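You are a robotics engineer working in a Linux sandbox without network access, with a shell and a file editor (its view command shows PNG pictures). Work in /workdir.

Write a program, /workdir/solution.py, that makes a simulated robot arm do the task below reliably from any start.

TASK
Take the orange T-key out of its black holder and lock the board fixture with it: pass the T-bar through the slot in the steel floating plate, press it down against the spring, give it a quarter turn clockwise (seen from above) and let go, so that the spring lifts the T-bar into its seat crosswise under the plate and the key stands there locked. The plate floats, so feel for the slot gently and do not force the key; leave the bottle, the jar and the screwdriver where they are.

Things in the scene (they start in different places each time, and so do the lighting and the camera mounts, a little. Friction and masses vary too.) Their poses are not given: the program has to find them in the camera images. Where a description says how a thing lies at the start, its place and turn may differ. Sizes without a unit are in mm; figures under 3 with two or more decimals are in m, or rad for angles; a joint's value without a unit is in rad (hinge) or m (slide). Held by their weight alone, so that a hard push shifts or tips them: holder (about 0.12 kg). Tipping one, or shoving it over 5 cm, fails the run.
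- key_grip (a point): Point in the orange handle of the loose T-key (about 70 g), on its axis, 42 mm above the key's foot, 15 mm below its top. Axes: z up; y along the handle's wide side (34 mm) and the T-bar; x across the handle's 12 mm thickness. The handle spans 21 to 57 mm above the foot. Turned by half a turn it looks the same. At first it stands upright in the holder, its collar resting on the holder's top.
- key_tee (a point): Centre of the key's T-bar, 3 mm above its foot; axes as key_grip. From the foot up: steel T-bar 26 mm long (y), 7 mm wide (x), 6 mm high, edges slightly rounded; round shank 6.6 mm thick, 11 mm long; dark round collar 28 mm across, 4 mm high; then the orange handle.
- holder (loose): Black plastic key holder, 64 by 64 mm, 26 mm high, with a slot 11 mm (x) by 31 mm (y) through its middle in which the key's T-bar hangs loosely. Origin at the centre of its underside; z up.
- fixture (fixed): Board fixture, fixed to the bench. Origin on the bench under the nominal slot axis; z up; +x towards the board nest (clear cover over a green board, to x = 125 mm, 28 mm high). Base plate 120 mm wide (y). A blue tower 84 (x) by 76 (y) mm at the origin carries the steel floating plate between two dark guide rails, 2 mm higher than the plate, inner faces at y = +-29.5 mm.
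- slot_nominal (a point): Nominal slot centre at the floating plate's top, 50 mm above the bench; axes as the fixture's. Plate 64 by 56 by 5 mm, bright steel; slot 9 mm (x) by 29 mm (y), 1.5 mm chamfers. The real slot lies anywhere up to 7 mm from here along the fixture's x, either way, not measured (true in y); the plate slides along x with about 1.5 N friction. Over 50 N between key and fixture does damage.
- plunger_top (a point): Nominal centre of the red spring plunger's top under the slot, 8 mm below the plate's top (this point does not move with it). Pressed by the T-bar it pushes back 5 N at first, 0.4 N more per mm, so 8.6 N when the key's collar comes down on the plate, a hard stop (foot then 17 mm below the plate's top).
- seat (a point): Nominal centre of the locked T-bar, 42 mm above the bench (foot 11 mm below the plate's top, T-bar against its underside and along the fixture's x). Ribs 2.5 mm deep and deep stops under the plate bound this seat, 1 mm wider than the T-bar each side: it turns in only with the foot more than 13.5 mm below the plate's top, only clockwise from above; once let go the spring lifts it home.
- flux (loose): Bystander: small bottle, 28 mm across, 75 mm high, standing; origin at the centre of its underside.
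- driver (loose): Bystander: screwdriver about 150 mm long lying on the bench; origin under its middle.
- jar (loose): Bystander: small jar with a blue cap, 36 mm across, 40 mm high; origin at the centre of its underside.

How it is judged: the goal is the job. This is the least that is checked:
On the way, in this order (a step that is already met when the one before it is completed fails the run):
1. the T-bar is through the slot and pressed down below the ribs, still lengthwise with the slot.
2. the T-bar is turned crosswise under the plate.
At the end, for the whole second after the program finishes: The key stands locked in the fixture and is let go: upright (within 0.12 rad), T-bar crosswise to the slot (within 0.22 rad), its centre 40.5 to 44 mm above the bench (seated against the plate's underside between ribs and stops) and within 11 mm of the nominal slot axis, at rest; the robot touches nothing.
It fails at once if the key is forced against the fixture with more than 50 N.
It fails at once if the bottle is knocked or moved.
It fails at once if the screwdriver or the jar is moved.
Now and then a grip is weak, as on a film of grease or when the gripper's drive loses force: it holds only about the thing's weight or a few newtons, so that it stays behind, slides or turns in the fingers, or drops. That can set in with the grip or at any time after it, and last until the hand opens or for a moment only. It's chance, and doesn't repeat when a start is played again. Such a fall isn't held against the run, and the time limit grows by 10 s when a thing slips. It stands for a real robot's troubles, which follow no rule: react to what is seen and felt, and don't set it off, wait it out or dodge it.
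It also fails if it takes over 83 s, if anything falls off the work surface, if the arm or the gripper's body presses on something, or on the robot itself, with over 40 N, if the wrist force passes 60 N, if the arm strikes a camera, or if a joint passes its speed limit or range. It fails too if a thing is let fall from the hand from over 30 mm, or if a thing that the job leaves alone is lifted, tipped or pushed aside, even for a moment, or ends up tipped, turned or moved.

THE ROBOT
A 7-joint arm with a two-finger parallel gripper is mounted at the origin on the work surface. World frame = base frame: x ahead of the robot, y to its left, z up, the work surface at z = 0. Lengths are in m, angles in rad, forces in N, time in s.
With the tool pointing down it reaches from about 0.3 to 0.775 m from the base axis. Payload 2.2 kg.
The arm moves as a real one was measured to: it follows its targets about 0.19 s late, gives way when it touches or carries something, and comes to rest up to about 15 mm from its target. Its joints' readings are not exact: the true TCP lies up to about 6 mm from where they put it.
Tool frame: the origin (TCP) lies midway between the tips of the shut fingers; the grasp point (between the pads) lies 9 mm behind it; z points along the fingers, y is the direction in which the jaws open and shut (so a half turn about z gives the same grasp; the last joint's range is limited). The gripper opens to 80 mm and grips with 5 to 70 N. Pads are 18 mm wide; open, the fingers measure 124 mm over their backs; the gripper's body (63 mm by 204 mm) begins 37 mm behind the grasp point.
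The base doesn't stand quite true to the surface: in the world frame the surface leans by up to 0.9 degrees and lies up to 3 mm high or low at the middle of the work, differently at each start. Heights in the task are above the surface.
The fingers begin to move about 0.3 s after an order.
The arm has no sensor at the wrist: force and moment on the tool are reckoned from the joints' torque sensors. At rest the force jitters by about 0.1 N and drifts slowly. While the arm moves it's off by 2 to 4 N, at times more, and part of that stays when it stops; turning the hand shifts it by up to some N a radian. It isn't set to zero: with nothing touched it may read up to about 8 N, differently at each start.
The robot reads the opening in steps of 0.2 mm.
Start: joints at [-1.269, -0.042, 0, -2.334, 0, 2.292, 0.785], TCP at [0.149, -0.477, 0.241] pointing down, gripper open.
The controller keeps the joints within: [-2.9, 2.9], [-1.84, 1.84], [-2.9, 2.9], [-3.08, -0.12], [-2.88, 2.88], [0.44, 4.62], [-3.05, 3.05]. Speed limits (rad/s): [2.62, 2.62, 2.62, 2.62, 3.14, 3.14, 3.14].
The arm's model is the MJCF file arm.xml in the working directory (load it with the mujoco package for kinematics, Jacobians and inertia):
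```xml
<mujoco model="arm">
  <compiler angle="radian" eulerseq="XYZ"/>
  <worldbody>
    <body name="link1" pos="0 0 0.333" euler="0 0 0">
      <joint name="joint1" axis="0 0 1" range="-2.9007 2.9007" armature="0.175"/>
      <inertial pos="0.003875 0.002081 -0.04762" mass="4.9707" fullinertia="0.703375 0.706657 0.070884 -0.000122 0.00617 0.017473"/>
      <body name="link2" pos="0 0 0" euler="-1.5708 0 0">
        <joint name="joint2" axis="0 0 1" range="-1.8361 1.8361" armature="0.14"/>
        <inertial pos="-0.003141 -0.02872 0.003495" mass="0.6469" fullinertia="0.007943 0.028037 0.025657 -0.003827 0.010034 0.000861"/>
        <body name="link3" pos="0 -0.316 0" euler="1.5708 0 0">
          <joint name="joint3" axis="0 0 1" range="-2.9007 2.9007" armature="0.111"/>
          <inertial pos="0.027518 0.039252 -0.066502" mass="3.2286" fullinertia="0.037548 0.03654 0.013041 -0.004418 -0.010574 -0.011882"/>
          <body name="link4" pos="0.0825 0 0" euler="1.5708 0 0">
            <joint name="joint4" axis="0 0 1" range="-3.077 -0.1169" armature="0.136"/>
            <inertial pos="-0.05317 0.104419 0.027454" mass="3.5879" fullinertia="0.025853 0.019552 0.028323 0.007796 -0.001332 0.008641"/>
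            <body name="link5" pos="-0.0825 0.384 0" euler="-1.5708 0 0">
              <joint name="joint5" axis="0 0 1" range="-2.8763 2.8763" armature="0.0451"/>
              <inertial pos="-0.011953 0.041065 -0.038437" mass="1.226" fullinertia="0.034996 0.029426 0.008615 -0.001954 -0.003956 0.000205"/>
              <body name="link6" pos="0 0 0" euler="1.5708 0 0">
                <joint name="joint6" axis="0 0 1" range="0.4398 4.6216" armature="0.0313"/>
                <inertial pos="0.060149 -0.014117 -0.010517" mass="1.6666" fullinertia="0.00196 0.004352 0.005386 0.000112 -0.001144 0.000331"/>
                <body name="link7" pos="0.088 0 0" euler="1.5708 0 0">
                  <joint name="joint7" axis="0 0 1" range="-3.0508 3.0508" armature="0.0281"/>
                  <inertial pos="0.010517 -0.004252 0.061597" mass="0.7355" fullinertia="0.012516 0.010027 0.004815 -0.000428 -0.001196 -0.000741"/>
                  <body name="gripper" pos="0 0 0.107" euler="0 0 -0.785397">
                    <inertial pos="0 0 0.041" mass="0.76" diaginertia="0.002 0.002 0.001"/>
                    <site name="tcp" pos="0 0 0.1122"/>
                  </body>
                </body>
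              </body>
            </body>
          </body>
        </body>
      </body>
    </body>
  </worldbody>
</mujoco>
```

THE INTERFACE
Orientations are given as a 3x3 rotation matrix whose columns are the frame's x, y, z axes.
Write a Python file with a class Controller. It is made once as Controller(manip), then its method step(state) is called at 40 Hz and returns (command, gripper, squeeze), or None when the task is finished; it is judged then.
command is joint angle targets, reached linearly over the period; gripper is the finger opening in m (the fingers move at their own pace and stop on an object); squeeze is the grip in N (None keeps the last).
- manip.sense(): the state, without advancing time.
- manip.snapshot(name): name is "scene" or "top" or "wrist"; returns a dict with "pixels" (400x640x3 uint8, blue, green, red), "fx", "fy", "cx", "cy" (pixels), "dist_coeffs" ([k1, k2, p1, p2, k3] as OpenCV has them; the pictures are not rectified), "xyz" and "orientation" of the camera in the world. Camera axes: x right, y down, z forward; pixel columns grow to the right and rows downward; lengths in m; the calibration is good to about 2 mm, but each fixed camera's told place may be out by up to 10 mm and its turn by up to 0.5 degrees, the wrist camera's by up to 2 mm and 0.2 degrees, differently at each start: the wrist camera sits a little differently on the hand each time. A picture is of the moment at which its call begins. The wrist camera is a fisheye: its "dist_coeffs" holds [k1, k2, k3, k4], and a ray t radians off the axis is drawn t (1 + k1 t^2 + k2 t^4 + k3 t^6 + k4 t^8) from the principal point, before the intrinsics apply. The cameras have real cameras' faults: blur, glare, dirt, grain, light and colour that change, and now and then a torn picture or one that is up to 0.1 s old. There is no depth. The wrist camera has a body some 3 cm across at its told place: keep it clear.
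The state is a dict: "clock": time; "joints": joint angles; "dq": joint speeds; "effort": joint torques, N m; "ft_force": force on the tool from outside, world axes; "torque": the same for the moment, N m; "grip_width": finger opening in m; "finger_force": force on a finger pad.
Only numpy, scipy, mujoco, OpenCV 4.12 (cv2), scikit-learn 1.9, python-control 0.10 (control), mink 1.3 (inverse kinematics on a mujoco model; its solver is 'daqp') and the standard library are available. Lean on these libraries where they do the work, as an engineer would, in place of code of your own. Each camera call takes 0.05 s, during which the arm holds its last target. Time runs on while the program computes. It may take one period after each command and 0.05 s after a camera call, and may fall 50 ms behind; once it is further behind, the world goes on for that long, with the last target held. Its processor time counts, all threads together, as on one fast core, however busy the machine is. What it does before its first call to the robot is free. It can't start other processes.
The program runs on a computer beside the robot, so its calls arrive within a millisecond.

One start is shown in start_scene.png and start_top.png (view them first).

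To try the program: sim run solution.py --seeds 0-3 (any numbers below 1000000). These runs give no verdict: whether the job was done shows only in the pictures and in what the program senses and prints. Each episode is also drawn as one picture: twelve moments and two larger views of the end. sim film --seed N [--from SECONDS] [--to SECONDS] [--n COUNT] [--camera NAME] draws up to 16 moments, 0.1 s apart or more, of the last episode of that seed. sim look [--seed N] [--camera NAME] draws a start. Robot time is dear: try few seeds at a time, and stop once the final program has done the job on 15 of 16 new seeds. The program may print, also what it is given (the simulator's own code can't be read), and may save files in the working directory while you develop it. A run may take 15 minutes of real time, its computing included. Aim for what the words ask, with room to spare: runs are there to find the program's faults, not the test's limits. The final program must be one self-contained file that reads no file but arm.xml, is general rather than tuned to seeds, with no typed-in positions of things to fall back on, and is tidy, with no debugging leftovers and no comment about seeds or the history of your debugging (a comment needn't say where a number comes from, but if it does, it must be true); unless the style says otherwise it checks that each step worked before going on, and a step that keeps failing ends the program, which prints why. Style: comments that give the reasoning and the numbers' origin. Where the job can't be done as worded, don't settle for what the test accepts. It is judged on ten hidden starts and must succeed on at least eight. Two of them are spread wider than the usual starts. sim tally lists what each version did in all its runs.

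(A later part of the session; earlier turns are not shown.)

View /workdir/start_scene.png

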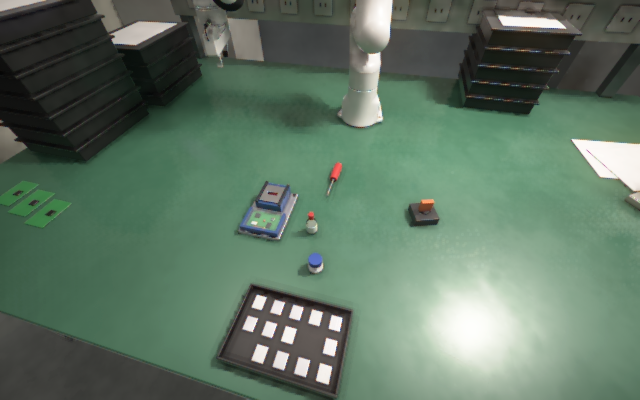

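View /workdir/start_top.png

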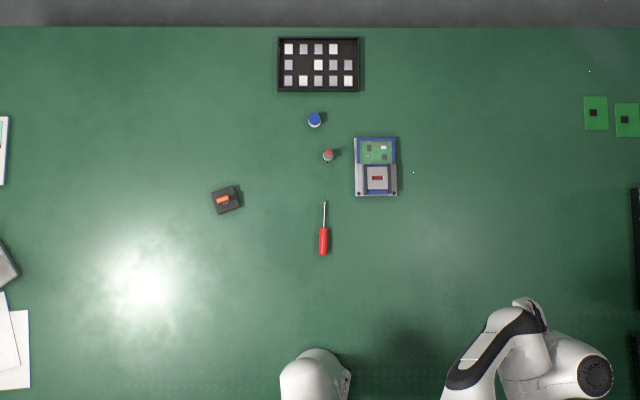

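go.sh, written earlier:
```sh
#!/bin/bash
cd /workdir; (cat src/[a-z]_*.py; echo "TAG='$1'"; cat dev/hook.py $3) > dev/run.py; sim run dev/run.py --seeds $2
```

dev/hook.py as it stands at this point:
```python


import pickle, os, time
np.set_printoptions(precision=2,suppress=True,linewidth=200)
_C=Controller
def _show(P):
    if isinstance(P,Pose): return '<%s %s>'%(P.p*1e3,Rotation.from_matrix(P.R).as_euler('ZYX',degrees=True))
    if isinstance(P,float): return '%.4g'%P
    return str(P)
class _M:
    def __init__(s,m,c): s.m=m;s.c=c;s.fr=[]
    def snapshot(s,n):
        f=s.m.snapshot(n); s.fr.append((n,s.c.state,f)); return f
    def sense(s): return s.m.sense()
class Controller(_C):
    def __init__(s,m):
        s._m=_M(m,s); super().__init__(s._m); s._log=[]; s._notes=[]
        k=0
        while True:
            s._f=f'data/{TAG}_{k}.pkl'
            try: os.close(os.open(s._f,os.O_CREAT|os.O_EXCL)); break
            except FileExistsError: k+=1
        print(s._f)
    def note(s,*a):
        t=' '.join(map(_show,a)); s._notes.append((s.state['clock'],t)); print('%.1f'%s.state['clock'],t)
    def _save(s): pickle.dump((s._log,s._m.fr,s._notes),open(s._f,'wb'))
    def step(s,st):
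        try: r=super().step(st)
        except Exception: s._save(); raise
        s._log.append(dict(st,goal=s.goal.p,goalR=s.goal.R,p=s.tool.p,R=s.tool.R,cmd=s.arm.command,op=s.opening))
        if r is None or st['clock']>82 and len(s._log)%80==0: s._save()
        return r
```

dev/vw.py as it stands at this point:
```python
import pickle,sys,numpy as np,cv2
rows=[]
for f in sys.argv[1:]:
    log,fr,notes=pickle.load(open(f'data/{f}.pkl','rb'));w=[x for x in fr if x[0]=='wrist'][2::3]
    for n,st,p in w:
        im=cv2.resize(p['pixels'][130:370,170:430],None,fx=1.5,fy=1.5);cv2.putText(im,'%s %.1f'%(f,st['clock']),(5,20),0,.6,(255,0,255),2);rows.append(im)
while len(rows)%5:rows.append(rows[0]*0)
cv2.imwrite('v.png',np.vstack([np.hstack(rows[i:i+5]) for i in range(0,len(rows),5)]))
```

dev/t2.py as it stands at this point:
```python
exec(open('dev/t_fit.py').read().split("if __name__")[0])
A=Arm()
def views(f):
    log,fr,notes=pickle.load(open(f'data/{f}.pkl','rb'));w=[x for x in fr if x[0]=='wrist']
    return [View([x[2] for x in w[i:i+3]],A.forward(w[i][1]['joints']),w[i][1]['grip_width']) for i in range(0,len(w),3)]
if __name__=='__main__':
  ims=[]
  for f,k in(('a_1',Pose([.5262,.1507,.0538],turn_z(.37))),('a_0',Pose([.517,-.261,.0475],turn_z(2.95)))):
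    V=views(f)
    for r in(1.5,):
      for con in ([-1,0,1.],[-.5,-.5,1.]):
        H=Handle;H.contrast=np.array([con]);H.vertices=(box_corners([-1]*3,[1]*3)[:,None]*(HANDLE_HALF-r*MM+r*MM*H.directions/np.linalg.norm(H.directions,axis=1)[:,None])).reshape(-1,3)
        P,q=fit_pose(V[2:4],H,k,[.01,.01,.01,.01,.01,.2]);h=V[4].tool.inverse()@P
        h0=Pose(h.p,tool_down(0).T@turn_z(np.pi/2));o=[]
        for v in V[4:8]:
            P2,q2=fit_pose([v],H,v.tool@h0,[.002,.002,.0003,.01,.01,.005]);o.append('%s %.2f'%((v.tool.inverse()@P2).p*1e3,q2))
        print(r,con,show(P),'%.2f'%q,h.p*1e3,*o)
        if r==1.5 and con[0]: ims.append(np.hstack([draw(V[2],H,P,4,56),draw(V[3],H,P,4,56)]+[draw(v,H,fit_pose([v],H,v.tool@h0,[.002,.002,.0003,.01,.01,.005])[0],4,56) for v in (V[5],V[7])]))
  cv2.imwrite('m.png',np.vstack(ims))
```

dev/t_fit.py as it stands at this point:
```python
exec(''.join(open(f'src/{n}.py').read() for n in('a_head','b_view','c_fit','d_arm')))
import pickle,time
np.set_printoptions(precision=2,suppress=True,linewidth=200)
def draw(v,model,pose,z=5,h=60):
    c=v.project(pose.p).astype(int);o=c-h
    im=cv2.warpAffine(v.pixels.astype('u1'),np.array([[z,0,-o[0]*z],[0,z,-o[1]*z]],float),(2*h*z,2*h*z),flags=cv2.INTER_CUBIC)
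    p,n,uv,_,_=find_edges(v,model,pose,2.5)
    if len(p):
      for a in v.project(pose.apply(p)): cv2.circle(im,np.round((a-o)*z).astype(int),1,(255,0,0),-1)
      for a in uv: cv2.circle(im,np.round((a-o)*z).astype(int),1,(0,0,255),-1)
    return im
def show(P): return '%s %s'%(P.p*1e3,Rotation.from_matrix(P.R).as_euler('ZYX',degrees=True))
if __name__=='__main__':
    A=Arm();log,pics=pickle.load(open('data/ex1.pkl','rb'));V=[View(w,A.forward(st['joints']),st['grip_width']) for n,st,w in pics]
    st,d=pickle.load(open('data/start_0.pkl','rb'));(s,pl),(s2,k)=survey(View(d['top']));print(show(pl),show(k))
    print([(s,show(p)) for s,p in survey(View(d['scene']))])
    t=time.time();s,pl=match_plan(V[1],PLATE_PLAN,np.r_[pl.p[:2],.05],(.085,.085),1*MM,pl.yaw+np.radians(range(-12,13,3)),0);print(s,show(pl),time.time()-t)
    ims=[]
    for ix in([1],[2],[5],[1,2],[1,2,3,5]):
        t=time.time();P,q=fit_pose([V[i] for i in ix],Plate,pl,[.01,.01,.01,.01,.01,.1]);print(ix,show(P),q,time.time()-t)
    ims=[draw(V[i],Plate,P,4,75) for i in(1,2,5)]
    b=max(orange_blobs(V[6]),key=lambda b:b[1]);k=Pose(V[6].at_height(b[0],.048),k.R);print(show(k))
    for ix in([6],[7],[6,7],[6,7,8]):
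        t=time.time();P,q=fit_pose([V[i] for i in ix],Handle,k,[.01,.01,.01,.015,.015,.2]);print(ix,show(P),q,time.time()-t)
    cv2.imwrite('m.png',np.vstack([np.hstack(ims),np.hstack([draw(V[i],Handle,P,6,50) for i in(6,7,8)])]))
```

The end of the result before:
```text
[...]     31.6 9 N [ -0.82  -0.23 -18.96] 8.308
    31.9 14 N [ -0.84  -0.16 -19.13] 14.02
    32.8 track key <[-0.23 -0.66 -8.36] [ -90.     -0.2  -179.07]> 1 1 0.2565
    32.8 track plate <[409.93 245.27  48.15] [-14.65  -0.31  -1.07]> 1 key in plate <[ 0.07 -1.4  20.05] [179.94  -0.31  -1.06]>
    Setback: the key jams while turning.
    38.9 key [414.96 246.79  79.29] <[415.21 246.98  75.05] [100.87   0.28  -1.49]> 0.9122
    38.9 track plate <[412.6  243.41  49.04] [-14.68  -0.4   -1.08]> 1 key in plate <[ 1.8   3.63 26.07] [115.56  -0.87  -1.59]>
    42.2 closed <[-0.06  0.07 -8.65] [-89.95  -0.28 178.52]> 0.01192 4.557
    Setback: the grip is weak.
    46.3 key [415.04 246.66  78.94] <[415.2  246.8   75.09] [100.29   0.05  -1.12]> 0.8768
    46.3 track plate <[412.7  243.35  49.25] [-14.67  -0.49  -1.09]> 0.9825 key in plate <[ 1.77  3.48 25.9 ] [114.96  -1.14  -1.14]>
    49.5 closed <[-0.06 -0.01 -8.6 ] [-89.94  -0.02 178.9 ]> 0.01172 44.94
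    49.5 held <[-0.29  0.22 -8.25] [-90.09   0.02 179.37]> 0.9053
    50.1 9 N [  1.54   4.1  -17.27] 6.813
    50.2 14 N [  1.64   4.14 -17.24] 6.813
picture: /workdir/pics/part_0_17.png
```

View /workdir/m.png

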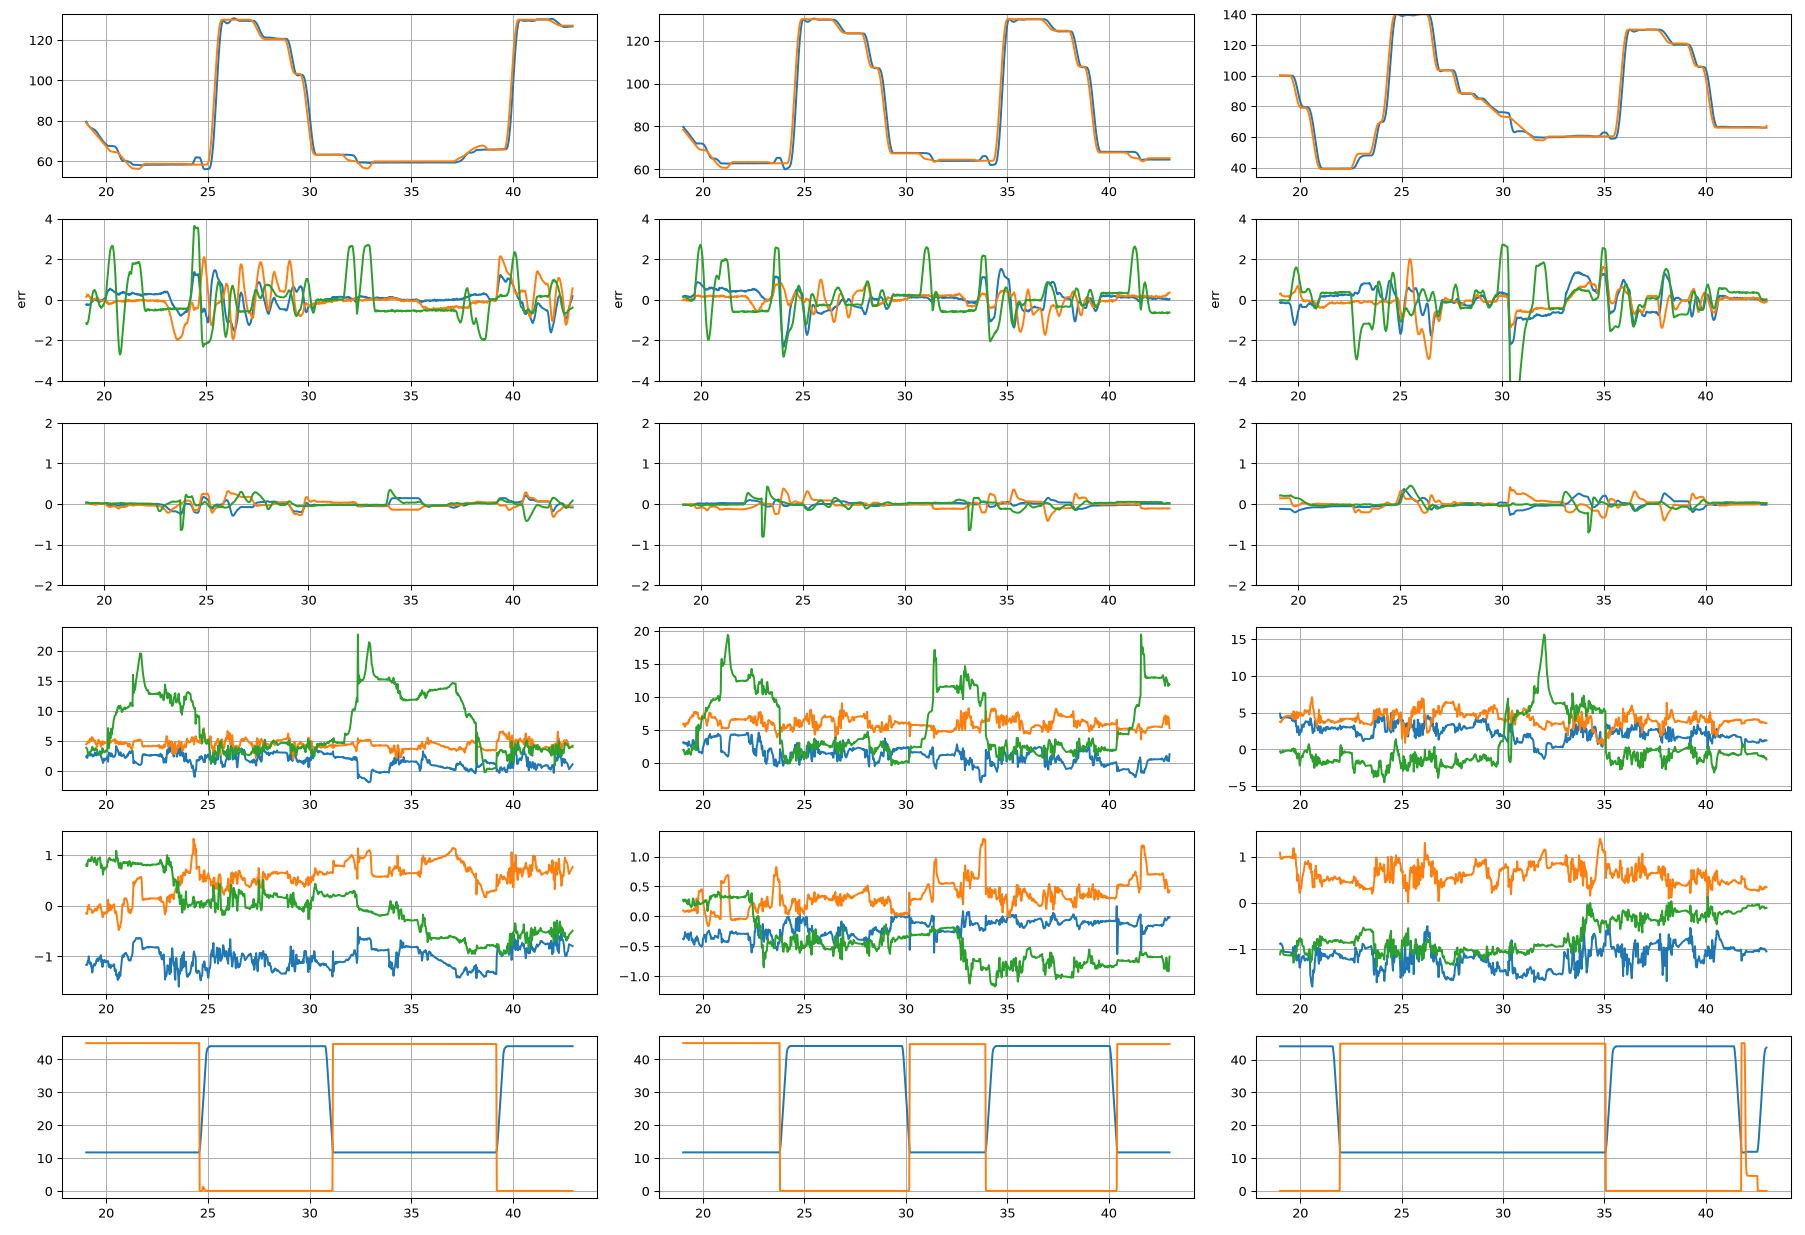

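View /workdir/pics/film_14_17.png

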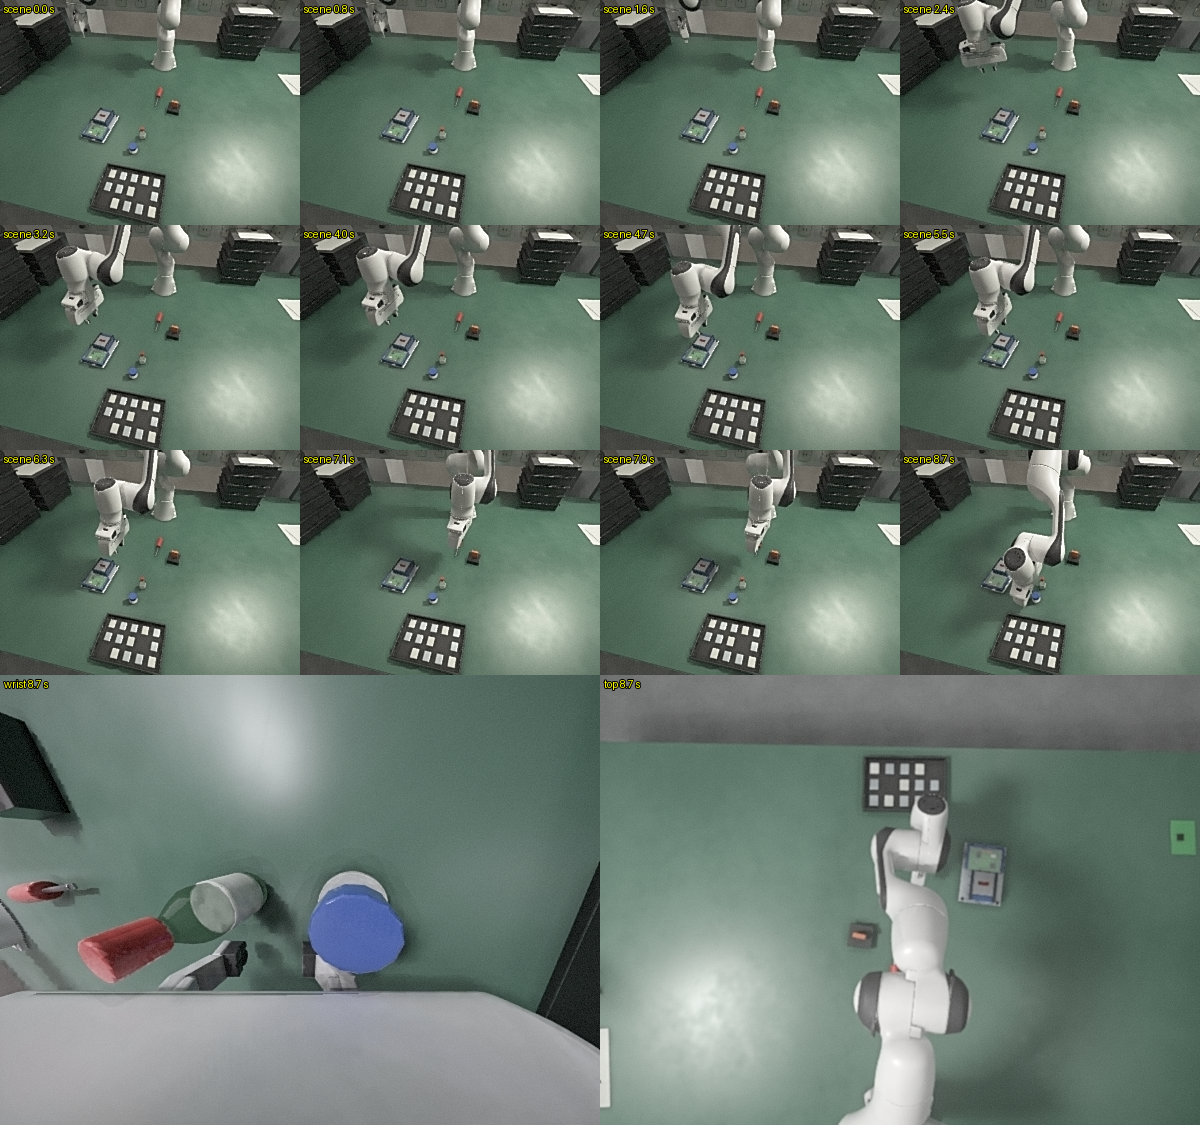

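```bash
cd /workdir; python - <<'E'
s=open('dev/hook.py').read()
s=s.replace("s.fr.append((n,s.c.state,f)); return f","s.c._w('f',(n,s.c.state,f)); return f")
s=s.replace("        print(s._f)","        print(s._f); s._o=open(s._f,'wb')\n    def _w(s,k,x): pickle.dump((k,x),s._o); s._o.flush()")
s=s.replace("s._notes.append((s.state['clock'],t))","s._w('n',(s.state['clock'],t))")
s=s[:s.index("    def _save")]+'''    def step(s,st):
        r=super().step(st)
        s._w('l',dict(st,goal=s.goal.p,goalR=s.goal.R,p=s.tool.p,R=s.tool.R,cmd=s.arm.command,op=s.opening,push=s.push))
        return r
'''
open('dev/hook.py','w').write(s)
open('dev/ld.py','w').write('''import pickle
def load(f):
    o=open(f'data/{f}.pkl','rb');x=pickle.load(o)
    if len(x)==3: return x
    d=dict(l=[],f=[],n=[])
    try:
        while 1: d[x[0]].append(x[1]);x=pickle.load(o)
    except Exception: pass
    return d['l'],d['f'],d['n']
''')
E
sed -i "s/pickle.load(open(f'data\/{f}.pkl','rb'))/__import__('ld').load(f)/" dev/pl.py dev/vw.py dev/t2.py
dev/go.sh d 17; cd dev; cd ..; PYTHONPATH=dev python -c "
from ld import *;import numpy as np,cv2;np.set_printoptions(precision=3,suppress=True,linewidth=200)
l,f,n=load('d_0')
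for x in l:
  if 7.2<x['clock']<9:print('%.2f'%x['clock'],x['goal'],x['goalR'][:,0],x['p'],x['cmd'])
"
```

```text
seed 17: stopped at 8.57 s: the force at the wrist passed 60 N (8.57 s, 0.53 s of it while the program computed)
  peaks (forces smoothed over 0.04 s; joint_speed as a share of its limit): {'wrist_N': 61.96, 'joint_speed': 0.6}
  printed:
    data/d_0.pkl
    3.7 plate1 0.6272 <[ 586.84 -227.79   48.98] [-6.18  0.14 -0.12]> 1
    5.0 plate2 <[ 587.22 -227.94   47.32] [-6.12  0.11 -0.62]> 0.9976
seed 17 drawn, picture: /workdir/pics/film_15_17.png
1 run
Traceback (most recent call last):
  File "<string>", line 2, in <module>
    from ld import *;import numpy as np,cv2;np.set_printoptions(precision=3,suppress=True,linewidth=200)
                     ^^^^^^^^^^^^^^^^^^^^^^
ModuleNotFoundError: No module named 'cv2'
```

```bash
cd /workdir; python -c "
import sys;sys.path.insert(0,'dev')
from ld import *;import numpy as np,cv2;np.set_printoptions(precision=3,suppress=True,linewidth=200)
l,f,n=load('d_0')
for x in l[::2]:
  if 6.8<x['clock']<9:print('%.2f'%x['clock'],x['goal'],x['goalR'][:,0],x['p'],x['cmd'])
"
```

```text
6.83 [0.468 0.034 0.13 ] [0.174 0.985 0.   ] [0.468 0.028 0.13 ] [ 0.078  0.081 -0.011 -2.535  0.013  2.63  -0.529]
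6.88 [0.467 0.035 0.13 ] [0.174 0.985 0.   ] [0.467 0.031 0.13 ] [ 0.08   0.083 -0.009 -2.531  0.013  2.621 -0.529]
6.93 [0.467 0.035 0.13 ] [0.174 0.985 0.   ] [0.467 0.033 0.131] [ 0.082  0.11  -0.008 -2.505  0.019  2.613 -0.548]
6.98 [0.467 0.035 0.13 ] [0.174 0.985 0.   ] [0.467 0.033 0.131] [ 0.083  0.11  -0.007 -2.505  0.019  2.614 -0.546]
7.03 [0.467 0.035 0.13 ] [0.174 0.985 0.   ] [0.466 0.033 0.131] [ 0.082  0.111 -0.006 -2.505  0.02   2.614 -0.546]
7.08 [0.467 0.035 0.13 ] [0.174 0.985 0.   ] [0.467 0.033 0.131] [ 0.082  0.111 -0.006 -2.504  0.02   2.614 -0.546]
7.13 [0.467 0.035 0.13 ] [0.174 0.985 0.   ] [0.466 0.033 0.131] [ 0.082  0.111 -0.006 -2.504  0.02   2.614 -0.546]
7.18 [0.467 0.035 0.13 ] [0.174 0.985 0.   ] [0.466 0.034 0.131] [ 0.082  0.111 -0.006 -2.504  0.02   2.614 -0.546]
7.23 [0.467 0.035 0.13 ] [0.174 0.985 0.   ] [0.466 0.034 0.131] [ 0.082  0.111 -0.006 -2.504  0.02   2.614 -0.546]
7.43 [0.468 0.035 0.13 ] [0.174 0.985 0.   ] [0.466 0.034 0.131] [ 0.079  0.121 -0.006 -2.488  0.016  2.592 -0.551]
7.48 [0.468 0.035 0.13 ] [0.174 0.985 0.   ] [0.466 0.034 0.131] [ 0.064  0.14   0.001 -2.466  0.014  2.588 -0.558]
7.53 [0.471 0.034 0.13 ] [0.174 0.985 0.   ] [0.466 0.034 0.131] [ 0.06   0.164  0.001 -2.436  0.012  2.581 -0.56 ]
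7.58 [0.475 0.034 0.13 ] [0.174 0.985 0.   ] [0.467 0.034 0.13 ] [ 0.056  0.194  0.002 -2.398  0.009  2.571 -0.563]
7.63 [0.481 0.033 0.13 ] [0.174 0.985 0.   ] [0.469 0.034 0.13 ] [ 0.051  0.228  0.002 -2.351  0.005  2.556 -0.566]
7.68 [0.489 0.032 0.13 ] [0.174 0.985 0.   ] [0.474 0.034 0.131] [ 0.045  0.266  0.002 -2.296  0.002  2.537 -0.571]
7.73 [0.5  0.03 0.13] [0.174 0.985 0.   ] [0.48  0.033 0.131] [ 0.039  0.309  0.003 -2.232  0.     2.514 -0.576]
7.78 [0.513 0.029 0.13 ] [0.174 0.985 0.   ] [0.489 0.032 0.131] [ 0.033  0.356  0.003 -2.161 -0.     2.489 -0.582]
7.83 [0.528 0.027 0.13 ] [0.174 0.985 0.   ] [0.499 0.031 0.131] [ 0.027  0.407  0.004 -2.081  0.     2.461 -0.589]
7.88 [0.546 0.024 0.13 ] [0.174 0.985 0.   ] [0.513 0.029 0.131] [ 0.022  0.461  0.004 -1.992  0.001  2.428 -0.595]
7.93 [0.565 0.022 0.13 ] [0.174 0.985 0.   ] [0.528 0.027 0.132] [ 0.016  0.519  0.004 -1.896  0.002  2.392 -0.602]
7.98 [0.586 0.019 0.13 ] [0.174 0.985 0.   ] [0.546 0.025 0.133] [ 0.011  0.581  0.004 -1.792  0.003  2.351 -0.608]
8.03 [0.608 0.016 0.13 ] [0.174 0.985 0.   ] [0.565 0.022 0.133] [ 0.006  0.647  0.004 -1.679  0.003  2.307 -0.614]
8.08 [0.631 0.013 0.13 ] [0.174 0.985 0.   ] [0.584 0.019 0.133] [ 0.001  0.717  0.004 -1.556  0.004  2.261 -0.619]
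8.13 [0.654 0.01  0.13 ] [0.174 0.985 0.   ] [0.601 0.016 0.129] [-0.003  0.79   0.004 -1.421  0.005  2.213 -0.624]
8.18 [0.678 0.007 0.13 ] [0.174 0.985 0.   ] [0.615 0.013 0.122] [-0.004  0.831  0.004 -1.326  0.005  2.175 -0.626]
8.23 [0.701 0.004 0.13 ] [0.174 0.985 0.   ] [0.625 0.01  0.11 ] [-0.009  0.893  0.006 -1.197  0.004  2.13  -0.629]
8.28 [0.723 0.001 0.13 ] [0.174 0.985 0.   ] [0.635 0.007 0.096] [-0.012  0.954  0.008 -1.064  0.003  2.082 -0.631]
8.33 [ 0.744 -0.002  0.13 ] [0.174 0.985 0.   ] [0.643 0.004 0.08 ] [-0.015  1.014  0.009 -0.931  0.003  2.031 -0.633]
8.38 [ 0.763 -0.005  0.13 ] [0.174 0.985 0.   ] [0.649 0.001 0.063] [-0.017  1.073  0.01  -0.797  0.002  1.981 -0.634]
8.43 [ 0.78  -0.007  0.13 ] [0.174 0.985 0.   ] [ 0.652 -0.001  0.046] [-0.019  1.132  0.011 -0.662  0.001  1.933 -0.635]
8.48 [ 0.796 -0.009  0.13 ] [0.174 0.985 0.   ] [ 0.654 -0.002  0.029] [-0.02   1.19   0.012 -0.527  0.001  1.886 -0.636]
8.53 [ 0.809 -0.011  0.13 ] [0.174 0.985 0.   ] [ 0.657 -0.003  0.017] [-0.02   1.253  0.012 -0.394  0.001  1.844 -0.636]
```

```bash
cd /workdir; cat > dev/t3.py <<'E'
import sys;sys.path.insert(0,'dev')
exec(open('dev/t2.py').read().split("if __name__")[0])
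from ld import load
l,f,n=load('d_0');print(np.array([x['dq'] for x in l if x['clock']>7.9][::3]))
ims=[]
for f in ['d_0']+['c_%d'%i for i in range(7)]+['b_0','b_1','a_0','a_1']:
    V=views(f);v=V[2]
    hue,sat,val=cv2.split(cv2.cvtColor(cv2.GaussianBlur(v.pixels,(0,0),1),cv2.COLOR_BGR2HSV))
    m=cv2.morphologyEx(((hue>11)&(hue<58)&(sat>.2)&(val>25)).astype('u1'),cv2.MORPH_OPEN,np.ones((3,3)))
    n,lab,st,c=cv2.connectedComponentsWithStats(m)
    print(f,[(st[i,4].item(),int(np.median(hue[lab==i])),round(float(np.median(sat[lab==i])),2)) for i in range(1,n) if st[i,4]>40])
    im=v.pixels.astype('u1');cv2.drawContours(im,cv2.findContours(m,0,1)[0],-1,(255,0,255));ims.append(im)
cv2.imwrite('m.png',np.vstack([np.hstack(ims[i:i+3]) for i in range(0,12,3)]))
E
python dev/t3.py
```

View /workdir/m.png

```text
Traceback (most recent call last):
  File "/workdir/dev/t3.py", line 2, in <module>
    exec(open('dev/t2.py').read().split("if __name__")[0])
    ~~~~^^^^^^^^^^^^^^^^^^^^^^^^^^^^^^^^^^^^^^^^^^^^^^^^^^
  File "<string>", line 1
    exec(open('dev/t_fit.py').read().split("
                                           ^
SyntaxError: unterminated string literal (detected at line 1)
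```

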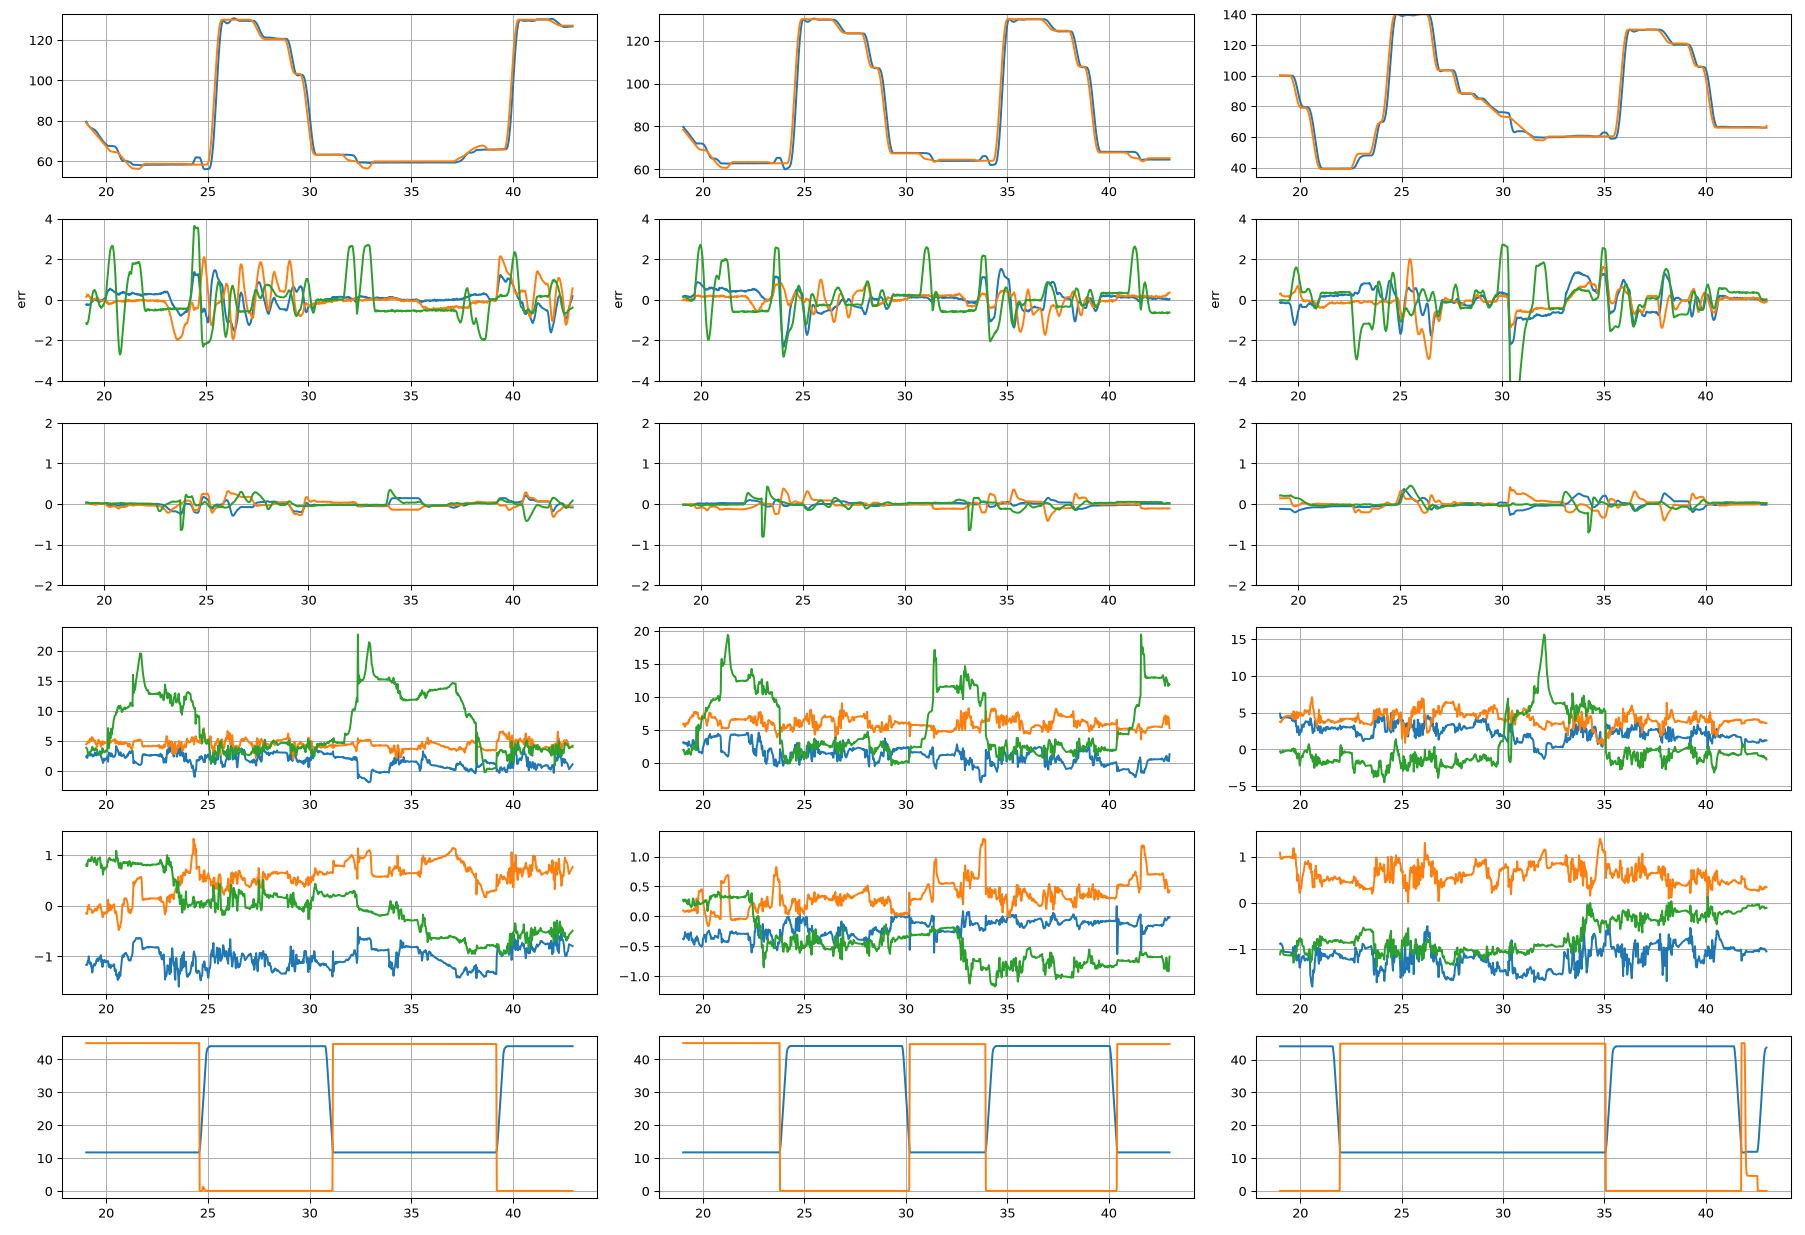

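```bash
cd /workdir; cat > dev/lib.py <<'E'
import sys,pickle,time;sys.path.insert(0,'dev')
exec(''.join(open(f'src/{n}.py').read() for n in('a_head','b_view','c_fit','d_arm','e_ctl')))
from ld import load
np.set_printoptions(precision=2,suppress=True,linewidth=200)
A=Arm()
def views(f):
    w=[x for x in load(f)[1] if x[0]=='wrist'];V=[]
    for i in range(0,len(w),3):
        V.append(View([x[2] for x in w[i:i+3]],A.forward(w[i][1]['joints']),w[i][1]['grip_width']));V[-1].t=w[i][1]['clock']
    return V
def show(P): return '%s %s'%(P.p*1e3,Rotation.from_matrix(P.R).as_euler('ZYX',degrees=True))
def draw(v,solids,pose,z=4,h=56):
    c=v.project(pose.p).astype(int);o=c-h
    im=cv2.warpAffine(v.pixels.astype('u1'),np.array([[z,0,-o[0]*z],[0,z,-o[1]*z]],float),(2*h*z,2*h*z),flags=cv2.INTER_CUBIC)
    for s in solids:
        for a in s.outline(v,pose)[1]: cv2.circle(im,np.round((a-o)*z).astype(int),1,(255,0,0),-1)
    return im
def tile(ims,n,f='m.png'):
    ims=ims+[ims[0]*0]*(-len(ims)%n);cv2.imwrite(f,np.vstack([np.hstack(ims[i:i+n]) for i in range(0,len(ims),n)]))
E
sed -i '1,3d' dev/t3.py; sed -i "1i exec(open('dev/lib.py').read())" dev/t3.py; python dev/t3.py
```

View /workdir/m.png

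```text
[[-0.11  0.69 -0.    1.09  0.   -0.41 -0.12]
 [-0.12  0.83 -0.    1.35  0.   -0.51 -0.13]
 [-0.12  0.96  0.    1.54 -0.   -0.7  -0.13]
 [-0.12  1.09 -0.    1.56 -0.   -0.86 -0.13]
 [-0.11  1.21 -0.    1.5  -0.   -0.91 -0.12]
 [-0.09  1.28 -0.    1.44 -0.   -0.74 -0.1 ]
 [-0.08  1.28 -0.    1.41 -0.   -0.8  -0.08]
 [-0.06  1.26 -0.    1.38 -0.   -0.9  -0.07]
 [-0.02  1.07  0.    1.5  -0.09 -1.18 -0.01]]
d_0 [(12397, 32, 0.27), (5544, 32, 0.25), (1463, 35, 0.32), (555, 34, 0.3), (153, 45, 0.2), (759, 34, 0.29), (76, 20, 0.48), (46, 35, 0.25), (1135, 49, 0.21), (1945, 37, 0.26), (1367, 37, 0.22), (140, 51, 0.21), (146, 41, 0.2), (348, 50, 0.21), (165, 41, 0.2), (1096, 45, 0.23), (77, 49, 0.24), (45, 45, 0.23), (149, 42, 0.2), (145, 41, 0.2), (61, 41, 0.2), (42, 42, 0.2)]
c_0 [(1915, 21, 0.55), (271, 20, 0.37)]
c_1 [(902, 22, 0.65)]
c_2 [(1847, 24, 0.56)]
c_3 [(1786, 21, 0.74)]
c_4 [(1541, 13, 0.54), (108, 14, 0.36), (44, 12, 0.33)]
c_5 [(1548, 14, 0.58)]
c_6 [(1813, 18, 0.52)]
b_0 [(1677, 17, 0.6)]
b_1 [(1882, 22, 0.53)]
a_0 [(1577, 17, 0.59)]
a_1 [(2101, 26, 0.39)]
```

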